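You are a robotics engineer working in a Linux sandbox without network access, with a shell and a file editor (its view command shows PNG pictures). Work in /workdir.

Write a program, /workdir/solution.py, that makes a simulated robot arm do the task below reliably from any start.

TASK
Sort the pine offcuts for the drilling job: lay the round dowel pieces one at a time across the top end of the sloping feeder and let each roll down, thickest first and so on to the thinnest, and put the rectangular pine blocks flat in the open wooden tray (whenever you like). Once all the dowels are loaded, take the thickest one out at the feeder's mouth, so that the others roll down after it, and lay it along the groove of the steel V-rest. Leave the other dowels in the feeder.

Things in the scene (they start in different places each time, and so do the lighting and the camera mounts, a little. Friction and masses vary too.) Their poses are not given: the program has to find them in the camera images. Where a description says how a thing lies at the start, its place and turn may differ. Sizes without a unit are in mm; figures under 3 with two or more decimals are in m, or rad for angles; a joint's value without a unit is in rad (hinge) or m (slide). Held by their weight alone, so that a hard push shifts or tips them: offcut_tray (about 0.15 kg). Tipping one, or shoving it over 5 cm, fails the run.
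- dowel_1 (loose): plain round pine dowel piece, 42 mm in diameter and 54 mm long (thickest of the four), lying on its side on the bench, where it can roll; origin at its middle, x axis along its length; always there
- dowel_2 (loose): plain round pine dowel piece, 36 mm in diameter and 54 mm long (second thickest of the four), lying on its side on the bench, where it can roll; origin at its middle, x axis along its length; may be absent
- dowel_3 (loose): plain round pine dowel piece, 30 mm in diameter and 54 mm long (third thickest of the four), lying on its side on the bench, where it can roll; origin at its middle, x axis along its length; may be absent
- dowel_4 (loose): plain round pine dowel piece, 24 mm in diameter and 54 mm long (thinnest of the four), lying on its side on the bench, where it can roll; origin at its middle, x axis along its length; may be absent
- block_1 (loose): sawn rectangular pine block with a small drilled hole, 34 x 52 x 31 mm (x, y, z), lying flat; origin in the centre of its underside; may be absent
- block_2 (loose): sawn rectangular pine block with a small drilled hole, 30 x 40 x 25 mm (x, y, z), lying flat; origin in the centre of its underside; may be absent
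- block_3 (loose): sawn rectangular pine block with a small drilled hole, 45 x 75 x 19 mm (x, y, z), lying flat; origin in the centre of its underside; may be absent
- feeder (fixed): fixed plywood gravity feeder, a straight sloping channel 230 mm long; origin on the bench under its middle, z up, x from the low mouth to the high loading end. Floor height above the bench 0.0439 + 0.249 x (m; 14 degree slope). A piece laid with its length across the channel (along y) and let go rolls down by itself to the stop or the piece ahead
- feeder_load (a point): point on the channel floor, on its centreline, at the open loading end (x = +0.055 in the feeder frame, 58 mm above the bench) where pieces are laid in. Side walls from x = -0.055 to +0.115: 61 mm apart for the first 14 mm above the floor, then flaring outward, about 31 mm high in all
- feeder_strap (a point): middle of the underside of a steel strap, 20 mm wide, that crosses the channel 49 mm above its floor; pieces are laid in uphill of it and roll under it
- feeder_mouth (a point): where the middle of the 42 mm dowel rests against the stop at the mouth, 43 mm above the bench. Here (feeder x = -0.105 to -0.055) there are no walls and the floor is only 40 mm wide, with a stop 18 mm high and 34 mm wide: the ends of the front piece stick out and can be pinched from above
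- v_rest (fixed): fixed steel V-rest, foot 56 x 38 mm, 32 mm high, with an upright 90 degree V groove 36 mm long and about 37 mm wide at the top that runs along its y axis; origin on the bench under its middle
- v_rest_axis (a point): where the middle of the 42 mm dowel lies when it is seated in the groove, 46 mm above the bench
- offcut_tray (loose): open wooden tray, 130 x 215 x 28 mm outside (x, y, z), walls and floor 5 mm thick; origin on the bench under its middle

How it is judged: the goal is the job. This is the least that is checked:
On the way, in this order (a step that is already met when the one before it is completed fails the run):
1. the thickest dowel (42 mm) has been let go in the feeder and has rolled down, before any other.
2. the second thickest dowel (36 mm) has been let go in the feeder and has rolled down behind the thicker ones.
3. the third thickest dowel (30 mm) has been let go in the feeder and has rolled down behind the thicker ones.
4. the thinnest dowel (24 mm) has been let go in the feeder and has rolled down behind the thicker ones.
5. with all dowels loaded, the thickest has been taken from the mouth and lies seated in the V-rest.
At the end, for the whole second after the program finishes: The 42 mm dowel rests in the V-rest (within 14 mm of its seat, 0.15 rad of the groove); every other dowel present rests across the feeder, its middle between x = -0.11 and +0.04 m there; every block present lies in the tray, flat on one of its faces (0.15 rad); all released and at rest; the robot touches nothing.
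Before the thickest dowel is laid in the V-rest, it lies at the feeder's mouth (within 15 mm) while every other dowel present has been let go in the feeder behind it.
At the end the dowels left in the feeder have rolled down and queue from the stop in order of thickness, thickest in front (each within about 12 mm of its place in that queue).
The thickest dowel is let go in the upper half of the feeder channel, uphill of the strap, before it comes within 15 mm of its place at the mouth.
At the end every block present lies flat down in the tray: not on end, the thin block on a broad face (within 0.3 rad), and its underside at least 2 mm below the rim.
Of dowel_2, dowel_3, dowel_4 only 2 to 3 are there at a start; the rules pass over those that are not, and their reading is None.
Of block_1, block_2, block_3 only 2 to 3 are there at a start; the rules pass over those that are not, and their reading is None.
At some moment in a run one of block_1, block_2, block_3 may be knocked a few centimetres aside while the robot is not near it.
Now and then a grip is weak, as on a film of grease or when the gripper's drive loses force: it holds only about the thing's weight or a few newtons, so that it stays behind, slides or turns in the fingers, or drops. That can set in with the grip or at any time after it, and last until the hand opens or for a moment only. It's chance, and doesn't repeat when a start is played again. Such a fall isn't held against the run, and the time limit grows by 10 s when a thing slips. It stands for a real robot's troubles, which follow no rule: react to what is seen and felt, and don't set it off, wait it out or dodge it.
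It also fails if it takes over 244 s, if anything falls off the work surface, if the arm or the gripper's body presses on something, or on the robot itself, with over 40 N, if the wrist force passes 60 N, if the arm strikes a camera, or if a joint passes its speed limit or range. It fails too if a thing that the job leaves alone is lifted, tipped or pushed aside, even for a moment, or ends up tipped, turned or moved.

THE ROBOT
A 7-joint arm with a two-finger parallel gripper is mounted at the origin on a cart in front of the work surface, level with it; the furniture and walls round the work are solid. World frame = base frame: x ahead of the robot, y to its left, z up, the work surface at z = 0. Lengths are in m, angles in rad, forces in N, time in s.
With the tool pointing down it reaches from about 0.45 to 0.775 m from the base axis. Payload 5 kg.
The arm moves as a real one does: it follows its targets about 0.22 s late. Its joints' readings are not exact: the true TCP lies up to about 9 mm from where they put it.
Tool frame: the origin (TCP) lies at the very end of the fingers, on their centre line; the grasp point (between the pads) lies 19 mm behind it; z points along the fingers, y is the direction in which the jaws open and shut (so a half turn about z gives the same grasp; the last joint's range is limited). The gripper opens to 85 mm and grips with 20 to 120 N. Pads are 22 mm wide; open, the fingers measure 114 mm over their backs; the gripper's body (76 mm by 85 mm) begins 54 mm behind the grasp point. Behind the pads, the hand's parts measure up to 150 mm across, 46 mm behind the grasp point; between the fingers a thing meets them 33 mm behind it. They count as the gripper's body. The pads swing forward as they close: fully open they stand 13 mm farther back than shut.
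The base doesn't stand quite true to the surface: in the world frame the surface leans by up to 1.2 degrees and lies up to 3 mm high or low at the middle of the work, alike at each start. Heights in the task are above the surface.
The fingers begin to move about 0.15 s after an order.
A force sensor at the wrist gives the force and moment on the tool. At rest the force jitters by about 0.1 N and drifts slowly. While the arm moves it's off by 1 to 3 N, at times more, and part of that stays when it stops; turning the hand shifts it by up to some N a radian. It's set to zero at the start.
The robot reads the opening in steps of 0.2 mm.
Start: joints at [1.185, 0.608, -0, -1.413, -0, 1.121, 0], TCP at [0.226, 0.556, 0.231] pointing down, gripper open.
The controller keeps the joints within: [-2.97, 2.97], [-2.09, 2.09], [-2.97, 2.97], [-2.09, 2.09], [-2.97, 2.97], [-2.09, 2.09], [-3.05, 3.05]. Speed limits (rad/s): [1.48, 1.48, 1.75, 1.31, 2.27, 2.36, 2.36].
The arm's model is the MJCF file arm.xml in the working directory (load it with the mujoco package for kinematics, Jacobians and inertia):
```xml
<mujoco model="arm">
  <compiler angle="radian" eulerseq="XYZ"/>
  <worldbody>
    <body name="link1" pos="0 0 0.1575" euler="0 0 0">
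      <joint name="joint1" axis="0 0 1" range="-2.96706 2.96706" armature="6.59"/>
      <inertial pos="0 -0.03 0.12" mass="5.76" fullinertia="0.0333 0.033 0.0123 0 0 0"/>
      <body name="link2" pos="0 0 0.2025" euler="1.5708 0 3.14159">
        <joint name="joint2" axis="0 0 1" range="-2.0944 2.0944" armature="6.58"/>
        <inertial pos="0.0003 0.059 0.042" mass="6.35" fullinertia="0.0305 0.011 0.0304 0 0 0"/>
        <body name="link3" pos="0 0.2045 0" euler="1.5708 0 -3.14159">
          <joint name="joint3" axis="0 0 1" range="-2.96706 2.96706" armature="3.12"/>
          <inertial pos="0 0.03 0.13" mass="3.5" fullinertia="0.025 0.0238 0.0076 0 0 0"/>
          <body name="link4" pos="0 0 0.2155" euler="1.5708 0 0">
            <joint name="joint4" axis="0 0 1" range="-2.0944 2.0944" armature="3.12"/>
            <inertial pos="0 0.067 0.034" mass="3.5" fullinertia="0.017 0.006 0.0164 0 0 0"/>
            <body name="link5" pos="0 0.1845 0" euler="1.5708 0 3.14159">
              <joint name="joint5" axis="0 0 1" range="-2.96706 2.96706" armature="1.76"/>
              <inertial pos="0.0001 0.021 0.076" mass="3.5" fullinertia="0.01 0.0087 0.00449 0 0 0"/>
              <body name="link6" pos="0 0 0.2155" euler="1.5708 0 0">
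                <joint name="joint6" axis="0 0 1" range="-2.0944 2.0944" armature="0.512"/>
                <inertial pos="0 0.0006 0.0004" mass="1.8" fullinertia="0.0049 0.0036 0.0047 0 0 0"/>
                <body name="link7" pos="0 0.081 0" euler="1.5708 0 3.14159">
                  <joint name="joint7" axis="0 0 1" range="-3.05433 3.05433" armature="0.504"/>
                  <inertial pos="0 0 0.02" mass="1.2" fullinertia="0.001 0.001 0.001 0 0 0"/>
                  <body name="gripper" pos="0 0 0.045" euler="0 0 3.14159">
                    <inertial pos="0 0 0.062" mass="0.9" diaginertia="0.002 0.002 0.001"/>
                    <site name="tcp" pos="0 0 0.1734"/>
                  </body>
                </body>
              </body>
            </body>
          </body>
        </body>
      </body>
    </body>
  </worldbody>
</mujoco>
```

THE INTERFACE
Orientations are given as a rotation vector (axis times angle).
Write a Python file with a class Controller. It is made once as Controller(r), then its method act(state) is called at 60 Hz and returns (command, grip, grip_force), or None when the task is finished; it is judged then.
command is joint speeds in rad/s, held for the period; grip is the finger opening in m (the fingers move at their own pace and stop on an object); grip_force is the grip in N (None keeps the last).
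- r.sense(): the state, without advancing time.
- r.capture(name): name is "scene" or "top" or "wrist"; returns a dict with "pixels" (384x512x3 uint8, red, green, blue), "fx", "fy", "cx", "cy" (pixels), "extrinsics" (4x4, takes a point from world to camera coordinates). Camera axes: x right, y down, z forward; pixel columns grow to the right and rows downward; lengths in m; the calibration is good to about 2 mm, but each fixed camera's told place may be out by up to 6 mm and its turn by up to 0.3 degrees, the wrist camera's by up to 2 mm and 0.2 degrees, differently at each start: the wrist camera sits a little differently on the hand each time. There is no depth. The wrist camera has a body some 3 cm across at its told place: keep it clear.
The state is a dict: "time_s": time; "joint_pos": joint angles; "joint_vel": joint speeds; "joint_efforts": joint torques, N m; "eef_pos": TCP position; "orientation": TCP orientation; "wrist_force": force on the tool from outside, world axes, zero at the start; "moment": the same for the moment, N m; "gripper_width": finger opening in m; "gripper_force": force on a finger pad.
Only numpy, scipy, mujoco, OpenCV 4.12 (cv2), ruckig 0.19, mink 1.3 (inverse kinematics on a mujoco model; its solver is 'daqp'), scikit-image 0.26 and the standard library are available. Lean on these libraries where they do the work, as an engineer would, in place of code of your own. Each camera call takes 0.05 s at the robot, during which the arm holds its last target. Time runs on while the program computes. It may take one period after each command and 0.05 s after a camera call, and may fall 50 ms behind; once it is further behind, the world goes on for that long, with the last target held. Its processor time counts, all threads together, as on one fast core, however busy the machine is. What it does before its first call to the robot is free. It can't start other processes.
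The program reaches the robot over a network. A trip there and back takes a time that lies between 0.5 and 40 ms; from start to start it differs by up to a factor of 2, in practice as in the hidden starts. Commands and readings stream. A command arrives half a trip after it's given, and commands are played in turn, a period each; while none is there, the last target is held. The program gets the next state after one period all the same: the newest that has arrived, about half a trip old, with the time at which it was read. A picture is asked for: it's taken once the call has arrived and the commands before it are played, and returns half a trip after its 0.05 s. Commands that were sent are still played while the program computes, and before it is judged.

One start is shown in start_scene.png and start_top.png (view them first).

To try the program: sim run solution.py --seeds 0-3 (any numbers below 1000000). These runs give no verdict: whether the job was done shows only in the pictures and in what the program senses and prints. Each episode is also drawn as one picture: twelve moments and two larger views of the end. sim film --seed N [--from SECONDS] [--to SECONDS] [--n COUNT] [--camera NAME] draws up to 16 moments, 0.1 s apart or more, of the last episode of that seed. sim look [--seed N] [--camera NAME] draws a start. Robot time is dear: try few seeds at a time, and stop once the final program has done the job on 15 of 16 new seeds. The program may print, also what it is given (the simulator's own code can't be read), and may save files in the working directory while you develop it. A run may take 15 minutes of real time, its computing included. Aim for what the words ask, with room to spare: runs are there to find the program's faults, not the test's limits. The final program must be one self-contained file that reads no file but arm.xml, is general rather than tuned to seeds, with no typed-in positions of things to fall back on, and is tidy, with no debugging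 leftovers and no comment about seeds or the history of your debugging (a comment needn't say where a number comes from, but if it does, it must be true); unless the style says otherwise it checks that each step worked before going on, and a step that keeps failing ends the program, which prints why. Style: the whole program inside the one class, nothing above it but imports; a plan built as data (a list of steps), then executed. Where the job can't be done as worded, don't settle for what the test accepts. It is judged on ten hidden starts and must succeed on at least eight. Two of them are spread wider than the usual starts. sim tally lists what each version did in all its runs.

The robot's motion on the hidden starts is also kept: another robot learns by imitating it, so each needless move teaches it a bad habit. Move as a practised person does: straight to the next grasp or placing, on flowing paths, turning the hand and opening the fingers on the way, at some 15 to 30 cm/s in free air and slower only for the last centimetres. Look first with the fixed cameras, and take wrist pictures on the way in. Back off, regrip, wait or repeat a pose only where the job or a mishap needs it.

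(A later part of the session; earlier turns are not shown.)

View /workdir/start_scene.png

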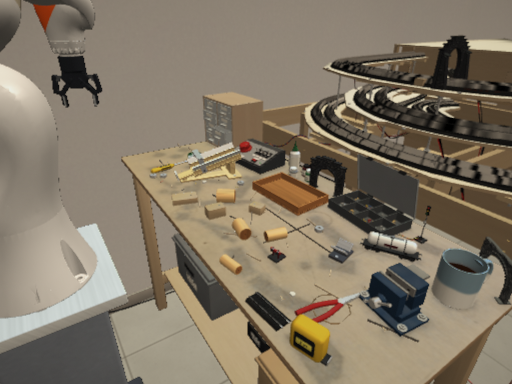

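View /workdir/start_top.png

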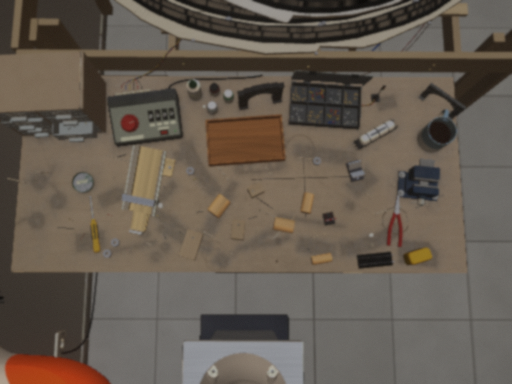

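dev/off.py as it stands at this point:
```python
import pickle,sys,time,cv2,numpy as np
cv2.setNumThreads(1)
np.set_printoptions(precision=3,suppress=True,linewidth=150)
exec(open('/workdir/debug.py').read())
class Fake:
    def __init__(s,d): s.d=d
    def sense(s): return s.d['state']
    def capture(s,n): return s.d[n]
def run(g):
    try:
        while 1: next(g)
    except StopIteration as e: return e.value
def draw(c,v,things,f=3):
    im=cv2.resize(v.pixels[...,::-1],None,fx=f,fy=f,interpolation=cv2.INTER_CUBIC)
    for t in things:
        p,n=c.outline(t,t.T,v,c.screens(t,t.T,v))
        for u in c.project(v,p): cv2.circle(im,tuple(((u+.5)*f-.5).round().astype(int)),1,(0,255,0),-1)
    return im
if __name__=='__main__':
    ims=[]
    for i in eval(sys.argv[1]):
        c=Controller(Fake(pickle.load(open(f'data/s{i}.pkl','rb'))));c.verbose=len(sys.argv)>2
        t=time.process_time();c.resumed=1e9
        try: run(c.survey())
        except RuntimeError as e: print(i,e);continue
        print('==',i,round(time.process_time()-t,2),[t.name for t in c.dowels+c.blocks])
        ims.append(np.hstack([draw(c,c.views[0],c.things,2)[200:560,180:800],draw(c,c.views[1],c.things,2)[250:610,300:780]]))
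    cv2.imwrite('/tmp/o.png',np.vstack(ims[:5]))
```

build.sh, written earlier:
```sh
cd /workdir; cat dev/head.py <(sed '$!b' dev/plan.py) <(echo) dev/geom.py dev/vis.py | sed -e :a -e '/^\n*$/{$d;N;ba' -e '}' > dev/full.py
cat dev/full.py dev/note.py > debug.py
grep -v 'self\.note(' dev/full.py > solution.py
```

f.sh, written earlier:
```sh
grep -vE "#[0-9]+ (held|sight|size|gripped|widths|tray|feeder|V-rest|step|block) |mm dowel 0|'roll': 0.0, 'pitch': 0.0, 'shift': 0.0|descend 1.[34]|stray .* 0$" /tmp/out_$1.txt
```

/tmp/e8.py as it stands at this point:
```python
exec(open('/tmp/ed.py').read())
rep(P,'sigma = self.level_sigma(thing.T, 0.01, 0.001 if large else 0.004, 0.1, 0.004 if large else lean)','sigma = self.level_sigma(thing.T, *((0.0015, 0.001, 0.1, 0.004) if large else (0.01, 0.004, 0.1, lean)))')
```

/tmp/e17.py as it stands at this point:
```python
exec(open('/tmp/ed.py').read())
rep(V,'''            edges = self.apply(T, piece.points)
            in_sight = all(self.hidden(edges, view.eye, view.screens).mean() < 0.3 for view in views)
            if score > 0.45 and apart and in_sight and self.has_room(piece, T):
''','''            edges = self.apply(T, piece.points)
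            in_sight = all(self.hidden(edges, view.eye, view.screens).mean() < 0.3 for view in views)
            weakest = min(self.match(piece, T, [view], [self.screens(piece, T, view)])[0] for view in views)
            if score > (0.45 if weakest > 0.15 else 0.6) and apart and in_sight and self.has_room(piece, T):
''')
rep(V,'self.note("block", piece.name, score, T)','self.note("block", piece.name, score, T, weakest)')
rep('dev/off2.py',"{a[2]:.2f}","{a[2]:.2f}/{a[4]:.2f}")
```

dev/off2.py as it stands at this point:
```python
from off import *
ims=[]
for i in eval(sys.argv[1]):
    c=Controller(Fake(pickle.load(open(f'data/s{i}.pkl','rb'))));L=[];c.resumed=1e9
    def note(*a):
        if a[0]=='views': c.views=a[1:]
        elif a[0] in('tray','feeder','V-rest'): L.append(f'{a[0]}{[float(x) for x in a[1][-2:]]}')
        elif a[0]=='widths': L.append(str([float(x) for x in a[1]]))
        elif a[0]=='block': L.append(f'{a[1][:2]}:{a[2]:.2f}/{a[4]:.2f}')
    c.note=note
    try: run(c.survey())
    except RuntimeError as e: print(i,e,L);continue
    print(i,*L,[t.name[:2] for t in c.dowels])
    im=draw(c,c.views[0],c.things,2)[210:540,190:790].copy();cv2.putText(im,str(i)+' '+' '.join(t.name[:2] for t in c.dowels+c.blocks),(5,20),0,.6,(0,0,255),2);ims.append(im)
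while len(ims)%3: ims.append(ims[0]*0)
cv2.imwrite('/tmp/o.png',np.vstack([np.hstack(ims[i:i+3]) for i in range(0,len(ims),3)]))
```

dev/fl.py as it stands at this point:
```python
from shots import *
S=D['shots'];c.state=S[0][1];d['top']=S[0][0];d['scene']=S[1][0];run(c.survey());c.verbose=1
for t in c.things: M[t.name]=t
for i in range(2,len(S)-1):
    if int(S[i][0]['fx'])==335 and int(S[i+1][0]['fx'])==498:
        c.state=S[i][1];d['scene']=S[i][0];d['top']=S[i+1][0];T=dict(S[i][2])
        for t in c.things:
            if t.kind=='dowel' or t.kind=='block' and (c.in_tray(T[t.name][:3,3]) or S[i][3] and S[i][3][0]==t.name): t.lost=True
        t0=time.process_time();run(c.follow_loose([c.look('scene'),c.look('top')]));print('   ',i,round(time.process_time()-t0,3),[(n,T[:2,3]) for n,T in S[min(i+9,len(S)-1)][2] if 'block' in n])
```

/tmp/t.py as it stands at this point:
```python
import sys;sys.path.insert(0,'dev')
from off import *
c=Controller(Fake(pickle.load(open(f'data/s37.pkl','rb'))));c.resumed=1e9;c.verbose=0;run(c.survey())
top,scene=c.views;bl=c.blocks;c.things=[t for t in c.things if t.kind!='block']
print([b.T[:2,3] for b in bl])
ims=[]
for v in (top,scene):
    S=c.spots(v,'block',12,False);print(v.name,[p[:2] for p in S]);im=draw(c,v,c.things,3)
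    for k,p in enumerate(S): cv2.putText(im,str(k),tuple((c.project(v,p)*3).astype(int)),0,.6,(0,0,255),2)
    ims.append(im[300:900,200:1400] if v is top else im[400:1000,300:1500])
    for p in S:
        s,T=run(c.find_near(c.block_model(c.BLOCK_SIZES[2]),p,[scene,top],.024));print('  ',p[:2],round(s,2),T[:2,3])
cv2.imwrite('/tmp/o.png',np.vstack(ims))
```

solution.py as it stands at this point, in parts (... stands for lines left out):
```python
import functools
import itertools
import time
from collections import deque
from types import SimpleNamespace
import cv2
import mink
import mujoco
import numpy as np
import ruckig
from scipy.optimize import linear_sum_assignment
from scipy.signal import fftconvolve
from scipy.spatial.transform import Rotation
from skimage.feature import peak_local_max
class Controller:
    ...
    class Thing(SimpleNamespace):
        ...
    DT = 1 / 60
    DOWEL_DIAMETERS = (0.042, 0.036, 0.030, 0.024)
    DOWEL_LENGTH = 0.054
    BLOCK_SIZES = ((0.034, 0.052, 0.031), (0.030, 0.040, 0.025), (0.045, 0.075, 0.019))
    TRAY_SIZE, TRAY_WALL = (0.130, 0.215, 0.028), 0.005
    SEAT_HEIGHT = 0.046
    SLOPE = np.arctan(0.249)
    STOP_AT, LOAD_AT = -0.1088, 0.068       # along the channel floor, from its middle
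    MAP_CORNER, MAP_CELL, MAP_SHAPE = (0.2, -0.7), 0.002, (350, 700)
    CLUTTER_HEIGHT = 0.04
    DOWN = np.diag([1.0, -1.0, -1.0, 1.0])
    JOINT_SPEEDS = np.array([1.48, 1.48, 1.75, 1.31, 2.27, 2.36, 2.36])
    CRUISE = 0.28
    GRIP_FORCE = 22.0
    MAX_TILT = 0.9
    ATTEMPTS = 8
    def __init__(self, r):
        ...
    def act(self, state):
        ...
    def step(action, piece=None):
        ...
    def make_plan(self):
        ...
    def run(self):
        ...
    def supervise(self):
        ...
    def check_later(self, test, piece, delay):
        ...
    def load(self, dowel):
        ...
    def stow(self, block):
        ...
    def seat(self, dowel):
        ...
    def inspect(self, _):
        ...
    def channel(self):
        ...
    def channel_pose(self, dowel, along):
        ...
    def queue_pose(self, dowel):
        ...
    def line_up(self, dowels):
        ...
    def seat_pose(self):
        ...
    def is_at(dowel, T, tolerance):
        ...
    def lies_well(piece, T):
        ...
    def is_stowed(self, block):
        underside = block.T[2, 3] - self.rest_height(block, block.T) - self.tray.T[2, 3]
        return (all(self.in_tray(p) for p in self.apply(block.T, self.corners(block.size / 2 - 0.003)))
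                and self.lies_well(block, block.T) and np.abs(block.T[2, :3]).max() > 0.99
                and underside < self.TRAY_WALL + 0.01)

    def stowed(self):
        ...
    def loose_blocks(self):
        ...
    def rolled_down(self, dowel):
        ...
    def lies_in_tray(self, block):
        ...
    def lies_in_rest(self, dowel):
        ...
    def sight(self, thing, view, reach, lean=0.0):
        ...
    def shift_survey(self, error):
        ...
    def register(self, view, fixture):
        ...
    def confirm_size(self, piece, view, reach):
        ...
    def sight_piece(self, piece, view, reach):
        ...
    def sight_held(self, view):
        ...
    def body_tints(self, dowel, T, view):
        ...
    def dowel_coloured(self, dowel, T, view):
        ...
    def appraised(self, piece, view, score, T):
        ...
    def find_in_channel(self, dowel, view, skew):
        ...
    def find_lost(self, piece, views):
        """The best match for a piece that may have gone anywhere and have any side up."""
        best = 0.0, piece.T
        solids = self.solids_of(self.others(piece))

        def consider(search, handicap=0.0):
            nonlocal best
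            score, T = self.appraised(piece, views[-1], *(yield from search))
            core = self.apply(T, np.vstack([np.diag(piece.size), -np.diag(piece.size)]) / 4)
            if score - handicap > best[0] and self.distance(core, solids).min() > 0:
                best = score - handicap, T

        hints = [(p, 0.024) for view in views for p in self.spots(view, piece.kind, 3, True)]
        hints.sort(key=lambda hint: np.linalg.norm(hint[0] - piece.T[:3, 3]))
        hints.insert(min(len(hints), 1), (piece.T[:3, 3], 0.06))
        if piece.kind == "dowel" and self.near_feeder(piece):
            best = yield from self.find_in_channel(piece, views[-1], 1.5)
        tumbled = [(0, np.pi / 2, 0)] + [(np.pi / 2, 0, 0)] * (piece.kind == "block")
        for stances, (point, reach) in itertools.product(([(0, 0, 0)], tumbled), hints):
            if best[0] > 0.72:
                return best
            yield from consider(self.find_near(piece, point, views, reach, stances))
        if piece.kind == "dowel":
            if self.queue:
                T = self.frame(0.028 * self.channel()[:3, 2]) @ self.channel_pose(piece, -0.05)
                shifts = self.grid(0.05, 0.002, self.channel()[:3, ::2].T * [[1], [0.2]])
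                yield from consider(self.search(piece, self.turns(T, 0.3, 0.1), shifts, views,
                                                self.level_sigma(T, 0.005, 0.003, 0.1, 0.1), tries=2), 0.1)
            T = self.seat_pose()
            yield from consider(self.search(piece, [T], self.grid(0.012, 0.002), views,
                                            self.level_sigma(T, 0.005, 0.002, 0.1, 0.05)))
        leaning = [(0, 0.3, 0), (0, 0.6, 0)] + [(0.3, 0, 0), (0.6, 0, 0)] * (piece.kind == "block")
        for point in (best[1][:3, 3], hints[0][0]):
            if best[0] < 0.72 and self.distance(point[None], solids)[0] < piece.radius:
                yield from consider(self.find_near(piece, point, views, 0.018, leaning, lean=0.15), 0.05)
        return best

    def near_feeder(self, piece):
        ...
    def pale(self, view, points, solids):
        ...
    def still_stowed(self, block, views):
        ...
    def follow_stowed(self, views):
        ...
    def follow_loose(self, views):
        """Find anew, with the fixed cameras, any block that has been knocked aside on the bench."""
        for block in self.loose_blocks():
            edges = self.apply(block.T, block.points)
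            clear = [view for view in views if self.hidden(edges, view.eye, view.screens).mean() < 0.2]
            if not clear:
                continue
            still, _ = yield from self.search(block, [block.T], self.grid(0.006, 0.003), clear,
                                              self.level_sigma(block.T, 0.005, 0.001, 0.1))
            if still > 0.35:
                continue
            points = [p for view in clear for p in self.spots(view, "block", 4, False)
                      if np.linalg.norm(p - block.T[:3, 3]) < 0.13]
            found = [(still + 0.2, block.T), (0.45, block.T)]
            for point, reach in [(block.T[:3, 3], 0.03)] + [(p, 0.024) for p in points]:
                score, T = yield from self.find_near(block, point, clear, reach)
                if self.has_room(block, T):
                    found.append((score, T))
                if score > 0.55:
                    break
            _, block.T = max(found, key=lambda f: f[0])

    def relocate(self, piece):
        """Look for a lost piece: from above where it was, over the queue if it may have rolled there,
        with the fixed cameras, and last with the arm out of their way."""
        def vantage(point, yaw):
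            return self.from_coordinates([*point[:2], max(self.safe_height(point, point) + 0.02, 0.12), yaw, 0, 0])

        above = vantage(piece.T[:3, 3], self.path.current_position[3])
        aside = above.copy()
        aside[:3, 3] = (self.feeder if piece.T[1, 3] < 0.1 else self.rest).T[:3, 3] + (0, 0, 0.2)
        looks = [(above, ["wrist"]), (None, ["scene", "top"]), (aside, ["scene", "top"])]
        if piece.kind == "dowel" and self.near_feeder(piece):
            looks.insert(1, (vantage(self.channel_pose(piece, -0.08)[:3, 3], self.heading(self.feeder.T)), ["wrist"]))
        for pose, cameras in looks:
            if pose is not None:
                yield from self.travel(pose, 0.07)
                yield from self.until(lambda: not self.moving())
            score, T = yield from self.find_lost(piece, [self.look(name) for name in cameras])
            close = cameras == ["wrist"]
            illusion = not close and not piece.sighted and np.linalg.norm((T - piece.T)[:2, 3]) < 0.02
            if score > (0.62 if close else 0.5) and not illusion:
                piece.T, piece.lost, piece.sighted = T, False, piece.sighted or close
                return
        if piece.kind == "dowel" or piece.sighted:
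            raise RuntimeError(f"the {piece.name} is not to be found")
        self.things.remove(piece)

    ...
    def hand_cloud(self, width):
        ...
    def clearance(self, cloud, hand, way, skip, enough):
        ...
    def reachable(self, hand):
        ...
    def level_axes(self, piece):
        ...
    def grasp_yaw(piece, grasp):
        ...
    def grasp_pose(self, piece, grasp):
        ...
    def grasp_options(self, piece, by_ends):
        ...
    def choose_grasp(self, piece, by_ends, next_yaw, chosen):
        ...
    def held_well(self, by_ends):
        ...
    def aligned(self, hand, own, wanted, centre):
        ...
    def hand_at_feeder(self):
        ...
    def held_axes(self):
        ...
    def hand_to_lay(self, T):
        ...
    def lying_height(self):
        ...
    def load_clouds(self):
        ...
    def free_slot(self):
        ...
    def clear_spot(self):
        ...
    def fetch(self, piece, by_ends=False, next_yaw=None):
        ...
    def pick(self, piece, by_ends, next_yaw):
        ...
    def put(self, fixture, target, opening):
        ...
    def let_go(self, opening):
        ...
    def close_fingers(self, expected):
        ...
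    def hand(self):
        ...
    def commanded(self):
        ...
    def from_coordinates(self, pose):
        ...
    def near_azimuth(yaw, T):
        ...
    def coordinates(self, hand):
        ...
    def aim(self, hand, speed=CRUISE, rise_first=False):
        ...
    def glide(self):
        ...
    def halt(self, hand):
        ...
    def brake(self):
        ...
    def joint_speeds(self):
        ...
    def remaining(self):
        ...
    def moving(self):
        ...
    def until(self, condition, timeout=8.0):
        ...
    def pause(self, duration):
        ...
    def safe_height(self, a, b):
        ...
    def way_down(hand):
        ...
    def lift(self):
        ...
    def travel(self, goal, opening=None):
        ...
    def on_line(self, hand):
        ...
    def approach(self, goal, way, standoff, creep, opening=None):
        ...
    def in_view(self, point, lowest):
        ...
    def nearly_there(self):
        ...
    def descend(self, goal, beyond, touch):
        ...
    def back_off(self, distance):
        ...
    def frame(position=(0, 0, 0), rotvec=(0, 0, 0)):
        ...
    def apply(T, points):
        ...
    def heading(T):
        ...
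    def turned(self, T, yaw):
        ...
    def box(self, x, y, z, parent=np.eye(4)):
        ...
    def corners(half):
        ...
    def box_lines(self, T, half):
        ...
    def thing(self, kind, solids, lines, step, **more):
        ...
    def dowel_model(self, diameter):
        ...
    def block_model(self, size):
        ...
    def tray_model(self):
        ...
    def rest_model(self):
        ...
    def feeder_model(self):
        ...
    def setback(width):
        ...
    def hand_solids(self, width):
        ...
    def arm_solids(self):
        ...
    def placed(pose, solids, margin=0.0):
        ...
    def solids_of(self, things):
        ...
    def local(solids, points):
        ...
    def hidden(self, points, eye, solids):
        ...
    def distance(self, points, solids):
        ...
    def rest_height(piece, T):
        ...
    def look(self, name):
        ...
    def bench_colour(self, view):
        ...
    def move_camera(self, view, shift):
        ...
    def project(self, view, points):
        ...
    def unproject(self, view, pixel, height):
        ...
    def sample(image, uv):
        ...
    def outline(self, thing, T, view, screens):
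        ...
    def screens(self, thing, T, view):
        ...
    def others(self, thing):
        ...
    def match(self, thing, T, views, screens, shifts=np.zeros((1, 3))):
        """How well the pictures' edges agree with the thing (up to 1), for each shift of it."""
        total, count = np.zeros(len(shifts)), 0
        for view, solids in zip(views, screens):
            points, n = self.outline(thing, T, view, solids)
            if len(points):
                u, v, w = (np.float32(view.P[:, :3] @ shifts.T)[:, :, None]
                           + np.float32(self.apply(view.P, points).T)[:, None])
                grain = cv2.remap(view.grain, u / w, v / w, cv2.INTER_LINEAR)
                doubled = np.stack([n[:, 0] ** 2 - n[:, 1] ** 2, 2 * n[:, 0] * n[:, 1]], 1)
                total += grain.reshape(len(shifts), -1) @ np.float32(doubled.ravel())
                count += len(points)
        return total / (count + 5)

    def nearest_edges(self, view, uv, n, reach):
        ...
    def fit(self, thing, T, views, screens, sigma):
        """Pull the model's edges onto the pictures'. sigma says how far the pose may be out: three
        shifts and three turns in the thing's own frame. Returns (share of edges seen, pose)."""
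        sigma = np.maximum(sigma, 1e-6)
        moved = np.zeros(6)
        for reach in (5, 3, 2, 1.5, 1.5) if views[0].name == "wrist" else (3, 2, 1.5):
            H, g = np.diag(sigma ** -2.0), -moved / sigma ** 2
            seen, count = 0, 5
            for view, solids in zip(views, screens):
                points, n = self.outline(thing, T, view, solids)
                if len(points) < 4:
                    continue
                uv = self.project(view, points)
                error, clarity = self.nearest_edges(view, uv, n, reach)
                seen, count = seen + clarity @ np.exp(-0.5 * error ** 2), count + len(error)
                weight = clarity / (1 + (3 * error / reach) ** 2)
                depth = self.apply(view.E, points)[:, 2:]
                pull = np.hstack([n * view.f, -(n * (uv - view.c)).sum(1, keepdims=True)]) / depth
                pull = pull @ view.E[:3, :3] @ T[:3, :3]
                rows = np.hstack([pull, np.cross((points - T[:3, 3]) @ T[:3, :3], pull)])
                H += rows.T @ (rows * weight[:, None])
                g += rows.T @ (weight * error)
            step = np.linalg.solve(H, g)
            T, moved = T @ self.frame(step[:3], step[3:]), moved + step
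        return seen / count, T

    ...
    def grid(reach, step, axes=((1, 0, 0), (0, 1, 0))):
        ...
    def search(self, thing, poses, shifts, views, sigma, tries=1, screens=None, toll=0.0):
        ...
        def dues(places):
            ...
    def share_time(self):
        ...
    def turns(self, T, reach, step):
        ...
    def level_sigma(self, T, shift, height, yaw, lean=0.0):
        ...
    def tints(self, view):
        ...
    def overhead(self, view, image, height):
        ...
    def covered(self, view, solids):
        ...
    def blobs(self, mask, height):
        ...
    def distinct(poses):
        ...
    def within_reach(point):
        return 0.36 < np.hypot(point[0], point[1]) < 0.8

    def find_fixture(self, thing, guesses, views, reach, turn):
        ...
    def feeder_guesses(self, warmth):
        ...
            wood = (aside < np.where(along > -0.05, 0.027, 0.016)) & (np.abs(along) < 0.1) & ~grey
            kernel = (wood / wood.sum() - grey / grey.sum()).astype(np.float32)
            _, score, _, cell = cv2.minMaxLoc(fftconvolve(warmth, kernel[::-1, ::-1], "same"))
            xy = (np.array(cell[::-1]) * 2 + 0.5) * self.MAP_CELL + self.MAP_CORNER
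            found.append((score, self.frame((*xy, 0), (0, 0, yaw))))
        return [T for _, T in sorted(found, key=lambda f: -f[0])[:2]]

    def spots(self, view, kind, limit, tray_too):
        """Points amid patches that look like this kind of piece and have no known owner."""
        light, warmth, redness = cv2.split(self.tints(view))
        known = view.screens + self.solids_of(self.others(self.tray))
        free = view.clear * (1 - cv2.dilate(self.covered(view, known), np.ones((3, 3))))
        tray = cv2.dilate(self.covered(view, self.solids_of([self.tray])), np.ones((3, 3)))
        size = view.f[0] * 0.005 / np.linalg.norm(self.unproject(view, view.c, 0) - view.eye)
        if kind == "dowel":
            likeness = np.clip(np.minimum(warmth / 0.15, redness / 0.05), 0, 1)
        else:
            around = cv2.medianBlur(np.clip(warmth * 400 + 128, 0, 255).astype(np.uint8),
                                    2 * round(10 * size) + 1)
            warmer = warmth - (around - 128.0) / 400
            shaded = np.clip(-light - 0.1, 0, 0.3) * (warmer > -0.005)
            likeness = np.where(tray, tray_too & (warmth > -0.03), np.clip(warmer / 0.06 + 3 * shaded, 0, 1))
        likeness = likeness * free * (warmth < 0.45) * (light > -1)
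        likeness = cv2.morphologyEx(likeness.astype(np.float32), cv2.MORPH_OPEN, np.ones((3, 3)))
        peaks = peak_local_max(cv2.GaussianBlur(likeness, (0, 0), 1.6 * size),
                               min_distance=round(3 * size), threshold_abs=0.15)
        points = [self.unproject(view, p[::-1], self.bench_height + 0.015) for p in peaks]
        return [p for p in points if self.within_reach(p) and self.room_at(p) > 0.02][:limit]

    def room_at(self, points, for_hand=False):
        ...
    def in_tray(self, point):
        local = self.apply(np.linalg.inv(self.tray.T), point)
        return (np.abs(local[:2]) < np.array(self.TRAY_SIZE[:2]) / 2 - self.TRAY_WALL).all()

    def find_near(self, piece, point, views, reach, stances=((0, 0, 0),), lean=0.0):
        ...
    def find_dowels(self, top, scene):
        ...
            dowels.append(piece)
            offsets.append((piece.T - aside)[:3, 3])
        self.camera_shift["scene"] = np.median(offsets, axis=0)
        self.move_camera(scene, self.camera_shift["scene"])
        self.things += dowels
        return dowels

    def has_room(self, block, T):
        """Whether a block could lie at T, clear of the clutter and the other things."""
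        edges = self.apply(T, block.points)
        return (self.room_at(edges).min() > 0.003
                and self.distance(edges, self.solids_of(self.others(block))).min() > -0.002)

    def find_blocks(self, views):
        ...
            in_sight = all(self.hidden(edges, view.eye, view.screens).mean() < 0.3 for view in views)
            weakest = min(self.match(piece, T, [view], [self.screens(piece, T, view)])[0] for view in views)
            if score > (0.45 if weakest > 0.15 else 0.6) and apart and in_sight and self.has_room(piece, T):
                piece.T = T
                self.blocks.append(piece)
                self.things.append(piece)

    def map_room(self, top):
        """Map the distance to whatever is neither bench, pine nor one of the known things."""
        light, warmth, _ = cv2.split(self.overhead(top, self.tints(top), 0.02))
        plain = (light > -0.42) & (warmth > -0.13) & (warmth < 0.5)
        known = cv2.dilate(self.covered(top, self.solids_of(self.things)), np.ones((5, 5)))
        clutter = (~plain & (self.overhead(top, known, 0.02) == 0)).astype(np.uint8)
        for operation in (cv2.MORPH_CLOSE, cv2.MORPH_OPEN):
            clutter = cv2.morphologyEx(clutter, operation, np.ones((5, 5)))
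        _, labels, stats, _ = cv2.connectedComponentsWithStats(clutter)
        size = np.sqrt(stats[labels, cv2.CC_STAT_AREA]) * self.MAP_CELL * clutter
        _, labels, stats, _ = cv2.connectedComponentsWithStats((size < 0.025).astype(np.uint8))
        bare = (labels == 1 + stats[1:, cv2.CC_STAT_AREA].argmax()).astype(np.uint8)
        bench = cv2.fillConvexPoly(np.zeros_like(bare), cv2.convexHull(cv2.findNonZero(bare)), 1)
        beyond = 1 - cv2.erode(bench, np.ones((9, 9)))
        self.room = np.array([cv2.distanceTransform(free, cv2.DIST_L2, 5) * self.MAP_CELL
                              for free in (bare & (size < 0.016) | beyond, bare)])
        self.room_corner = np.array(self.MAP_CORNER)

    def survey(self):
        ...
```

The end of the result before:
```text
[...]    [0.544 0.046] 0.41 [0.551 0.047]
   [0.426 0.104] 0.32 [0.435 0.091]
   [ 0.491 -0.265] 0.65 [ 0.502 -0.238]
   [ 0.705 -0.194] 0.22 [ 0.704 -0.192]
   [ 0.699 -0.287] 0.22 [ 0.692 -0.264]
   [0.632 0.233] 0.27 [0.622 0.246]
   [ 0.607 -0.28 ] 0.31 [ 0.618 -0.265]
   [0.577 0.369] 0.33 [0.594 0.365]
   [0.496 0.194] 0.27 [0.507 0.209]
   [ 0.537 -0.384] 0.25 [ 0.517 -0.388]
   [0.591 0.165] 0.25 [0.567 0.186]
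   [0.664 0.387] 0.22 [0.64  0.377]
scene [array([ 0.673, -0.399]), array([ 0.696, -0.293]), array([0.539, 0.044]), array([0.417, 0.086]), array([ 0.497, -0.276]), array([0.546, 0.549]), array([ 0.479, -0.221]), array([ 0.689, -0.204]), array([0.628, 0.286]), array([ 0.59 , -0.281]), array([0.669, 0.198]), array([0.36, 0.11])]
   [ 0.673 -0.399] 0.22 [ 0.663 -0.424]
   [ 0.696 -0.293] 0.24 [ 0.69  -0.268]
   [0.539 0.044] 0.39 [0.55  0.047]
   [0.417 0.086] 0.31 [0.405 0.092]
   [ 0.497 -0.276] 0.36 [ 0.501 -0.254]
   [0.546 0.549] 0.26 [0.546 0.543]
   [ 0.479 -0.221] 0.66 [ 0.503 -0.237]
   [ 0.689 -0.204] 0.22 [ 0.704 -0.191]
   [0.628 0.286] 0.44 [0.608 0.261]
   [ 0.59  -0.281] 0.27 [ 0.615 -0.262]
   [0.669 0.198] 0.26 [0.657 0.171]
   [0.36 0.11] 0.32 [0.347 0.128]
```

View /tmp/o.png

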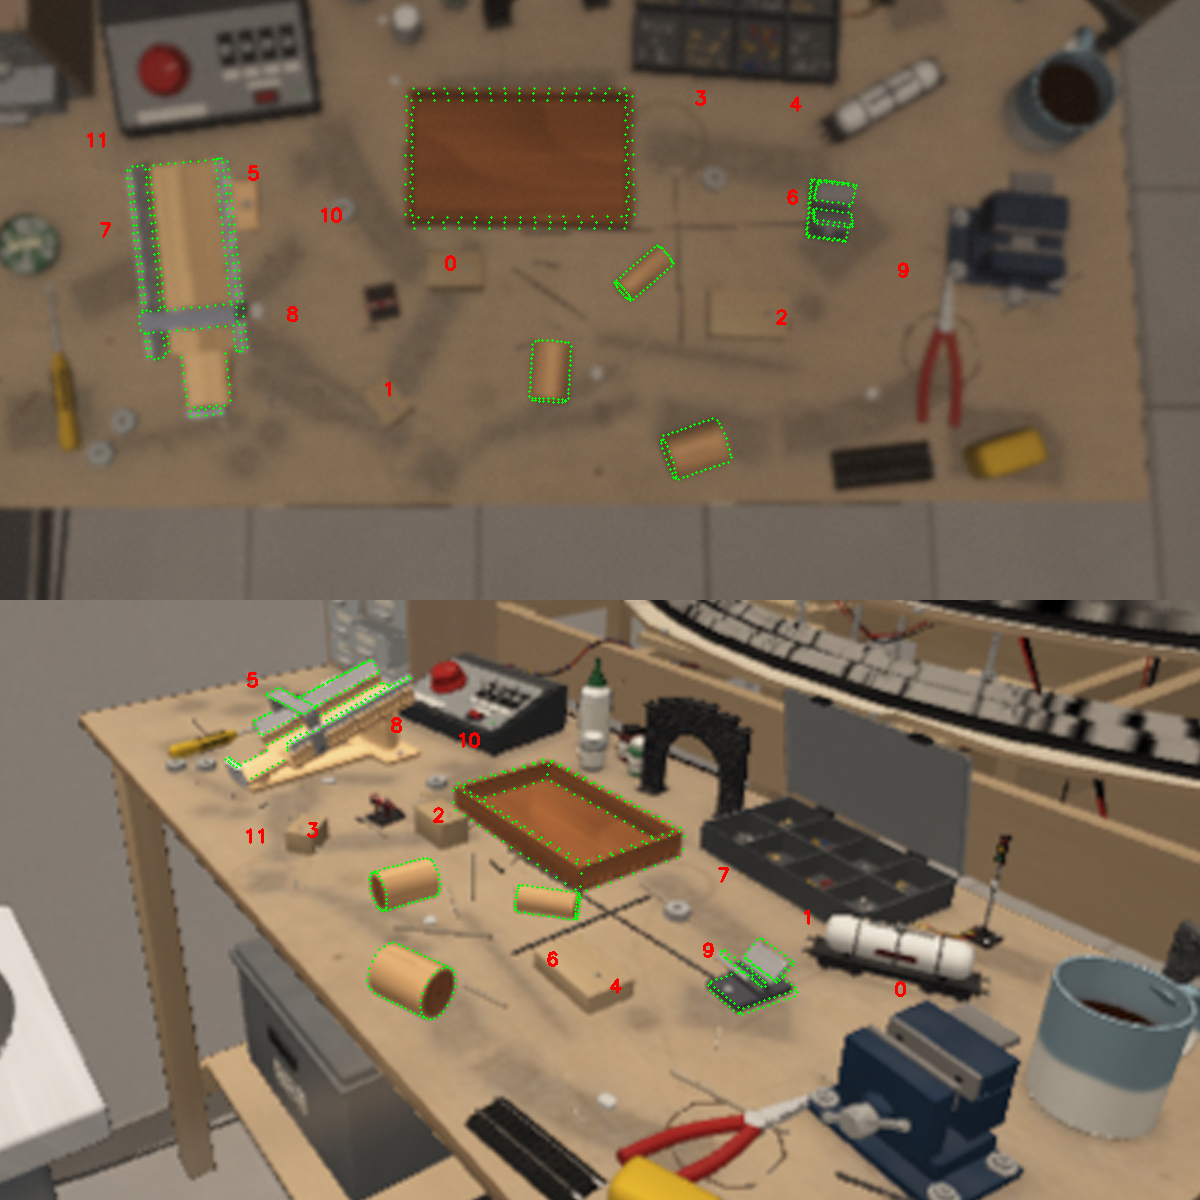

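```bash
cd /workdir && cat > /tmp/e20.py <<'E'
exec(open('/tmp/ed.py').read())
cut(V,'    def has_room(','    def map_room','''    def scan(self, block, centre, reach, views):
        """Best score and pose of a block that lies flat on the free bench in a square round a point.
        Blocks may have the bench's very colour, so every place is tried."""
        T = self.frame((*centre[:2], self.bench_height + block.size[2] / 2))
        shifts, solids = self.grid(reach, 0.004), self.solids_of(self.others(block))
        places = T[:3, 3] + shifts
        free = self.within_reach(places.T) & (self.room_at(places) > block.size[0] / 2) & ~self.in_tray(places)
        free[free] = self.distance(places[free], solids) > block.size[0] / 2 - 0.004
        if not free.any():
            return 0.0, T
        sigma = self.level_sigma(T, 0.01, 0.001, 0.2)
        _, T = yield from self.search(block, self.turns(T, np.pi / 2, 0.196)[:-1], shifts[free], views, sigma,
                                      tries=2, screens=[[] for _ in views])
        edges, screens = self.apply(T, block.points), [self.screens(block, T, view) for view in views]
        if (self.room_at(edges).min() == 0 or self.distance(edges, solids).min() < -0.004
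                or any(self.hidden(edges, view.eye, view.screens).mean() > 0.3 for view in views)):
            return 0.0, T
        score, T = self.fit(block, T, views, screens, sigma)
        weakest = min(self.match(block, T, [view], [solids])[0] for view, solids in zip(views, screens))
        return score - 0.15 * (weakest < 0.15), T

    def find_blocks(self, views):
        """Add the blocks that lie on the bench and are not yet known, the clearest first."""
        known = [block.name for block in self.blocks]
        models = [m for m in map(self.block_model, self.BLOCK_SIZES) if m.name not in known]
        tiles = [centre for centre in self.grid(0.72, 0.12) if centre[0] > 0.3 and self.within_reach(centre)]
        found = []
        for block, centre in itertools.product(models, tiles):
            found.append((*(yield from self.scan(block, centre, 0.06, views)), block, centre))
        while found:
            found.sort(key=lambda f: -f[0])
            score, T, block, _ = found[0]
            self.note("block", block.name, score, T)
            if score < 0.47:
                break
            block.T = T
            self.blocks.append(block)
            self.things.append(block)
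            found = [f for f in found if f[2] is not block]
            for k, (_, other_T, other, centre) in enumerate(found):
                if np.linalg.norm((other_T - T)[:2, 3]) < block.radius + other.radius:
                    found[k] = *(yield from self.scan(other, centre, 0.06, views)), other, centre

''')
rep(V,'return 0.36 < np.hypot(point[0], point[1]) < 0.8','return np.abs(np.hypot(point[0], point[1]) - 0.58) < 0.22')
rep(V,'return (np.abs(local[:2]) < np.array(self.TRAY_SIZE[:2]) / 2 - self.TRAY_WALL).all()','return (np.abs(local[..., :2]) < np.array(self.TRAY_SIZE[:2]) / 2 - self.TRAY_WALL).all(-1)')
rep(P,'(all(self.in_tray(p) for p in self.apply(block.T, self.corners(block.size / 2 - 0.003)))','(self.in_tray(self.apply(block.T, self.corners(block.size / 2 - 0.003))).all()')
cut(P,'            if still > 0.35:','    def relocate','''            if still < 0.35:
                score, T = yield from self.scan(block, block.T[:3, 3], 0.1, clear)
                self.note("knocked", score, T)
                if score > max(still + 0.2, 0.45):
                    block.T = T

''')
rep(V,'def spots(self, view, kind, limit, tray_too):','def spots(self, view, kind):')
rep(V,'np.where(tray, tray_too & (warmth > -0.03),','np.where(tray, warmth > -0.03,')
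rep(V,'> 0.02][:limit]','> 0.02][:3]')
rep(P,'self.spots(view, piece.kind, 3, True)','self.spots(view, piece.kind)')
rep(P,'''        tumbled = [(0, np.pi / 2, 0)]''','''        elif piece.kind == "block":
            yield from consider(self.scan(piece, piece.T[:3, 3], 0.12, views))
        tumbled = [(0, np.pi / 2, 0)]''')
rep('dev/off2.py',"{a[2]:.2f}/{a[4]:.2f}","{a[2]:.2f}'+(f'@{a[3][0,3]:.2f},{a[3][1,3]:.2f}' if a[2]<.55 else '')+f'")
rep('dev/off2.py',"    try: run(c.survey())","    t0=time.process_time()\n    try: run(c.survey())")
rep('dev/off2.py',"print(i,*L,[t.name[:2] for t in c.dowels])","print(i,round(time.process_time()-t0,1),*L[4:])")
E
python /tmp/e20.py; bash dev/build.sh; export OMP_NUM_THREADS=1 OPENBLAS_NUM_THREADS=1; python dev/off2.py "range(38)"; for s in 7 11 12 13 103 104 105; do python dev/fl.py data/r$s.pkl 2>&1| grep -E -m2 "knocked|Error"; done
```

```text
0 5.2 75:0.70 52:0.65 40:0.43@0.45,0.09
1 5.1 75:0.67 40:0.55 52:0.42@0.52,0.33
2 5.7 75:0.72 52:0.69 40:0.57
3 6.3 52:0.69 40:0.57 75:0.39@0.35,0.25
4 5.8 75:0.72 52:0.68 40:0.61
5 5.6 52:0.73 40:0.65 75:0.37@0.47,0.08
6 6.4 52:0.73 40:0.69 75:0.39@0.42,0.43
7 8.1 75:0.72 52:0.65 40:0.57
8 7.0 52:0.64 75:0.62 40:0.41@0.55,0.07
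9 6.5 52:0.72 75:0.67 40:0.45@0.45,0.09
10 6.3 75:0.67 40:0.56 52:0.41@0.51,-0.16
11 7.0 52:0.64 40:0.55@0.51,-0.09 75:0.39@0.42,0.43
12 6.7 75:0.69 40:0.63 52:0.60
13 5.9 40:0.71 52:0.71 75:0.41@0.36,0.02
14 5.8 52:0.77 75:0.73 40:0.36@0.42,-0.28
15 7.7 75:0.71 52:0.68 40:0.56
16 9.1 75:0.69 52:0.68 40:0.54@0.50,0.21
17 8.7 75:0.72 40:0.61 52:0.39@0.45,0.20
18 7.7 75:0.78 52:0.68 40:0.41@0.44,-0.08
19 8.6 75:0.61 52:0.61 40:0.41@0.61,-0.06
20 6.8 40:0.71 75:0.68 52:0.68
21 6.7 52:0.62 40:0.59 75:0.37@0.47,0.15
22 10.2 52:0.63 40:0.60 75:0.37@0.35,-0.06
23 7.9 75:0.65 40:0.62 52:0.37@0.49,0.43
24 8.0 52:0.63 40:0.50@0.49,-0.05 75:0.40@0.42,0.43
25 7.7 75:0.71 52:0.67 40:0.35@0.47,0.55
26 9.3 75:0.76 40:0.52@0.50,0.15 52:0.46@0.41,-0.18
27 10.1 52:0.62 40:0.52@0.38,0.20 75:0.39@0.35,-0.27
28 6.8 75:0.70 52:0.67 40:0.56
29 10.7 75:0.67 52:0.64 40:0.34@0.65,0.30
30 7.7 75:0.67 52:0.58 40:0.56
31 6.5 75:0.69 52:0.68 40:0.42@0.52,0.05
32 7.4 52:0.67 40:0.62 75:0.40@0.35,0.54
33 6.2 75:0.63 40:0.62 52:0.41@0.62,-0.14
34 8.7 75:0.69 40:0.55 52:0.45@0.47,0.27
35 6.5 75:0.63 52:0.59 40:0.58
36 7.0 75:0.66 52:0.65 40:0.37@0.34,0.52
37 8.0 52:0.67 40:0.66 75:0.66
33.47 #3 knocked 0.6131 [ 0.524 -0.246  0.012]
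33.12 #3 knocked 0.5926 [ 0.563 -0.073  0.012]
45.10 #3 knocked 0.5822 [0.567 0.171 0.015]
50.41 #3 knocked 0.6592 [0.514 0.121 0.015]
26.66 #7 knocked 0.4987 [0.58  0.166 0.012]
34.28 #9 knocked 0.4961 [0.581 0.172 0.011]
25.35 #7 knocked 0.4056 [0.54  0.013 0.015]
32.53 #9 knocked 0.5906 [0.552 0.01  0.015]
30.49 #9 knocked 0.6729 [ 0.488 -0.041  0.014]
```

```bash
cd /workdir && cat > /tmp/e21.py <<'E'
exec(open('/tmp/ed.py').read())
rep(V,'tiles = [centre for centre in self.grid(0.72, 0.12) if centre[0] > 0.3 and self.within_reach(centre)]','tiles = [0.58 * np.array([np.cos(azimuth), np.sin(azimuth)]) for azimuth in (-0.62, 0, 0.62)]')
s=open(V).read().replace('centre, 0.06, views','centre, 0.18, views');open(V,'w').write(s)
rep(V,'tries=2, screens=[[] for _ in views])','tries=3, screens=[[] for _ in views])')
E
python /tmp/e21.py; bash dev/build.sh; export OMP_NUM_THREADS=1 OPENBLAS_NUM_THREADS=1; python dev/off2.py "range(38)"; cat > /tmp/t.py <<'E'
import sys;sys.path.insert(0,'dev')
from off import *
import cProfile,pstats
c=Controller(Fake(pickle.load(open(f'data/s16.pkl','rb'))));c.resumed=1e9;c.verbose=0;p=cProfile.Profile();p.runcall(lambda:run(c.survey()));pstats.Stats(p).sort_stats('cumtime').print_stats(14);ims=[]
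for v in c.views:
    u=c.project(v,np.array([.5,.21,.01])).astype(int)
    for th in ([],c.blocks): ims.append(draw(c,v,th,6)[u[1]*6-200:u[1]*6+200,u[0]*6-200:u[0]*6+200])
cv2.imwrite('/tmp/o.png',np.hstack(ims))
E
python /tmp/t.py | cut -c1-110 | tail -18
```

View /tmp/o.png

```text
0 3.7 75:0.70 52:0.66 40:0.42@0.40,0.10
1 4.6 75:0.67 40:0.55 52:0.34@0.39,0.36
2 5.8 75:0.72 52:0.70 40:0.57
3 4.9 52:0.69 40:0.57 75:0.39@0.35,0.25
4 4.2 75:0.72 52:0.68 40:0.61
5 4.5 52:0.73 40:0.65 75:0.31@0.41,0.43
6 5.0 52:0.73 40:0.69 75:0.00@0.50,-0.05
7 3.8 75:0.72 52:0.65 40:0.57
8 4.3 52:0.64 75:0.62 40:0.44@0.55,0.07
9 4.7 52:0.72 75:0.67 40:0.45@0.45,0.09
10 4.4 75:0.67 40:0.56 52:0.37@0.49,-0.23
11 4.8 52:0.64 40:0.55@0.51,-0.09 75:0.23@0.69,0.11
12 4.0 75:0.69 40:0.63 52:0.60
13 4.1 40:0.72 52:0.71 75:0.38@0.36,0.26
14 3.8 52:0.77 75:0.73 40:0.32@0.53,-0.06
15 4.4 75:0.71 52:0.68 40:0.56
16 4.5 75:0.69 52:0.68 40:0.37@0.45,-0.08
17 4.4 75:0.72 40:0.61 52:0.40@0.45,0.20
18 5.2 75:0.78 52:0.68 40:0.37@0.45,0.10
19 5.1 75:0.61 52:0.61 40:0.36@0.40,0.34
20 4.8 40:0.71 75:0.68 52:0.68
21 4.8 52:0.62 40:0.58 75:0.33@0.46,0.09
22 4.3 52:0.63 40:0.60 75:0.04@0.68,0.13
23 5.4 75:0.66 40:0.62 52:0.36@0.52,-0.08
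24 3.2 52:0.63 40:0.50@0.49,-0.05 75:0.40@0.42,0.43
25 5.4 75:0.72 52:0.67 40:0.34@0.57,-0.32
26 5.3 75:0.76 40:0.52@0.50,0.15 52:0.46@0.41,-0.18
27 4.7 52:0.62 40:0.52@0.38,0.20 75:0.33@0.56,0.08
28 3.8 75:0.70 52:0.67 40:0.56
29 3.7 75:0.67 52:0.64 40:0.35@0.39,0.34
30 3.6 75:0.67 52:0.58 40:0.56
31 3.8 75:0.69 52:0.68 40:0.42@0.52,0.05
32 3.8 52:0.67 40:0.62 75:0.38@0.42,0.44
33 3.9 75:0.63 40:0.62 52:0.40@0.35,0.29
34 4.7 75:0.69 40:0.55 52:0.35@0.72,-0.08
35 4.5 75:0.63 52:0.59 40:0.58
36 4.5 75:0.65 52:0.65 40:0.27@0.40,0.34
37 2.7 52:0.67 40:0.66 75:0.66

   ncalls  tottime  percall  cumtime  percall filename:lineno(function)
       38    0.043    0.001    3.656    0.096 <string>:1386(search)
        1    0.001    0.001    3.566    3.566 <string>:1601(find_blocks)
       12    0.010    0.001    3.560    0.297 <string>:1580(scan)
      370    1.297    0.004    2.970    0.008 <string>:1327(match)
     1904    1.272    0.001    1.272    0.001 {remap}
      949    0.167    0.000    0.634    0.001 <string>:1283(outline)
       82    0.062    0.001    0.575    0.007 <string>:1355(fit)
        3    0.001    0.000    0.519    0.173 <string>:1463(find_fixture)
     7845    0.335    0.000    0.335    0.000 {method 'reduce' of 'numpy.ufunc' objects}
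     1888    0.119    0.000    0.316    0.000 <string>:1196(hidden)
       23    0.060    0.003    0.290    0.013 <string>:1206(distance)
        1    0.019    0.019    0.264    0.264 <string>:1480(feeder_guesses)
```

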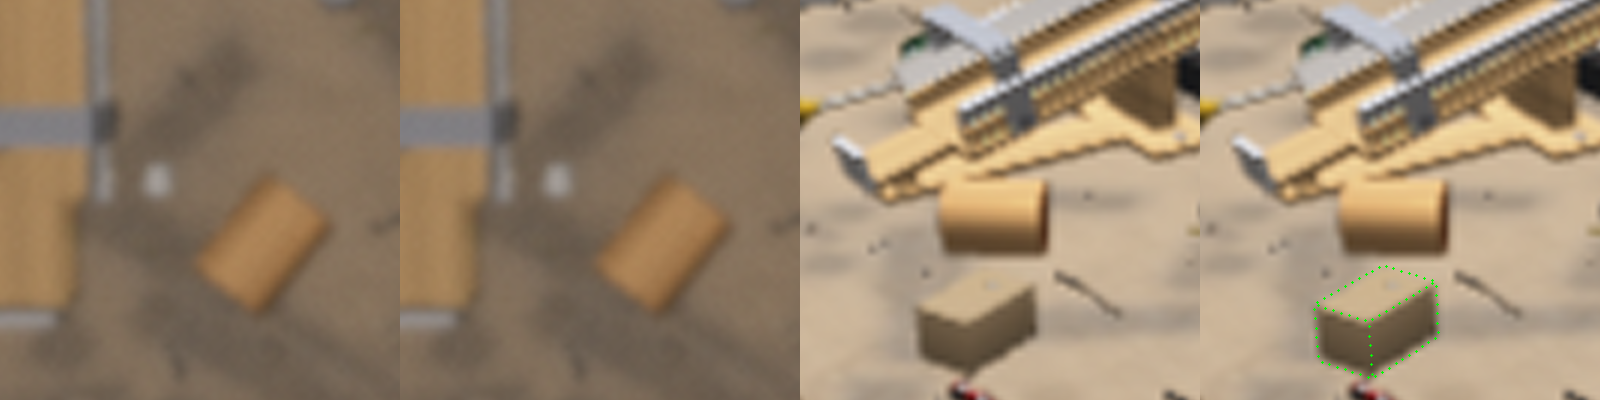

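```bash
cd /workdir && cat > /tmp/e22.py <<'E'
exec(open('/tmp/ed.py').read())
rep(V,'''            points, n = self.outline(thing, T, view, solids)
            if len(points):
''','''            points, n = (a[::1 + (len(shifts) > 2000)] for a in self.outline(thing, T, view, solids))
            if len(points):
''')
rep(V,'self.grid(reach, 0.004), self.solids_of(self.others(block))','self.grid(reach, 0.0045), self.solids_of(self.others(block))')
rep(V,'''    def scan(self''','''    def shading(self, block, T, view):
        """How much darker than its top the darkest side in view is, as a log ratio."""
        eye, half = T[:3, :3].T @ (view.eye - T[:3, 3]), block.size / 2
        light = []
        for axis in range(3):
            face = self.grid(0.6, 0.3, np.delete(np.diag(half), axis, 0))
            face[:, axis] = half[axis] * np.sign(eye[axis])
            pixels = self.sample(view.pixels, self.project(view, self.apply(T, face))[None])
            light.append(np.log(np.median(pixels.mean(2)) + 8))
        return light[2] - min(light[:2])

    def scan(self''')
rep(V,'self.note("block", block.name, score, T)','self.note("block", block.name, score, T, self.shading(block, T, views[0]))')
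rep('dev/off2.py',"{a[2]:.2f}'+","{a[2]:.2f}/{a[4]:.2f}'+")
E
python /tmp/e22.py; bash dev/build.sh; export OMP_NUM_THREADS=1 OPENBLAS_NUM_THREADS=1; python dev/off2.py "range(38)"
```

```text
0 2.2 75:0.70/0.56 52:0.66/0.57 40:0.41/-0.48@0.40,0.10
1 2.1 75:0.67/0.57 40:0.55/0.55@0.53,-0.10 52:0.38/-0.05@0.42,-0.02
2 2.6 75:0.74/0.56 52:0.69/0.83 40:0.56/0.62
3 1.9 52:0.69/0.68 40:0.57/0.64 75:0.00/0.50@0.41,-0.37
4 1.7 75:0.72/0.57 52:0.68/0.86 40:0.61/0.75
5 2.4 52:0.73/0.62 40:0.65/0.58 75:0.35/-0.02@0.57,-0.32
6 2.3 52:0.73/0.66 40:0.69/0.63 75:0.39/0.45@0.42,0.43
7 2.3 75:0.72/0.52 52:0.65/0.62 40:0.57/0.53
8 2.3 52:0.64/0.59 75:0.62/0.63 40:0.29/-0.43@0.40,0.34
9 1.9 52:0.71/0.65 75:0.67/0.75 40:0.45/0.16@0.45,0.09
10 2.8 75:0.67/0.36 40:0.56/0.36 52:0.36/-0.10@0.62,-0.17
11 1.9 52:0.64/0.60 40:0.55/0.53 75:0.24/0.80@0.69,0.11
12 1.6 75:0.69/0.68 40:0.63/0.72 52:0.60/0.72
13 2.1 40:0.72/0.52 52:0.71/0.60 75:0.38/0.06@0.36,0.26
14 2.0 52:0.77/0.30 75:0.73/0.39 40:0.36/-0.27@0.42,-0.28
15 1.9 75:0.71/0.53 52:0.68/0.83 40:0.56/0.77
16 2.3 75:0.69/0.76 52:0.68/0.75 40:0.54/0.35@0.50,0.21
17 2.3 75:0.72/0.38 40:0.60/0.41 52:0.39/0.19@0.45,0.20
18 3.5 75:0.78/0.40 52:0.68/0.45 40:0.36/-0.09@0.43,-0.23
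19 2.7 75:0.61/0.42 52:0.61/0.52 40:0.36/-0.09@0.40,0.34
20 3.0 40:0.71/0.37 52:0.68/0.54 75:0.67/0.38
21 3.0 52:0.62/0.45 40:0.57/0.08 75:0.14/0.41@0.70,0.14
22 2.4 52:0.63/0.39 40:0.60/0.52 75:0.40/-0.01@0.35,-0.27
23 3.2 75:0.65/0.42 40:0.62/0.56 52:0.32/1.16@0.71,-0.08
24 2.2 52:0.62/0.57 40:0.51/0.58@0.49,-0.04 75:0.40/0.52@0.42,0.43
25 3.2 75:0.71/0.63 52:0.67/0.64 40:0.33/0.10@0.57,-0.32
26 2.7 75:0.76/0.59 40:0.52/0.56@0.50,0.15 52:0.46/-0.38@0.41,-0.18
27 2.6 52:0.62/0.55 40:0.51/0.31@0.38,0.20 75:0.32/-0.01@0.56,0.08
28 2.3 75:0.70/0.46 52:0.67/0.57 40:0.56/0.50
29 2.9 75:0.67/0.43 52:0.64/0.46 40:0.22/0.08@0.39,0.35
30 3.1 75:0.67/0.69 52:0.58/0.75 40:0.56/0.71
31 2.3 75:0.69/0.67 52:0.68/0.75 40:0.42/0.14@0.52,0.06
32 2.5 52:0.67/0.55 40:0.62/0.70 75:0.31/-0.01@0.58,0.11
33 2.7 75:0.64/0.65 40:0.62/0.73 52:0.39/-0.02@0.35,0.30
34 2.8 75:0.69/0.63 40:0.56/0.57 52:0.35/-0.04@0.39,0.35
35 2.7 75:0.61/0.68 52:0.59/0.67 40:0.58/0.70
36 2.6 75:0.66/0.77 52:0.65/0.80 40:0.37/0.00@0.34,0.52
37 2.4 52:0.67/0.56 40:0.66/0.67 75:0.66/0.47
```

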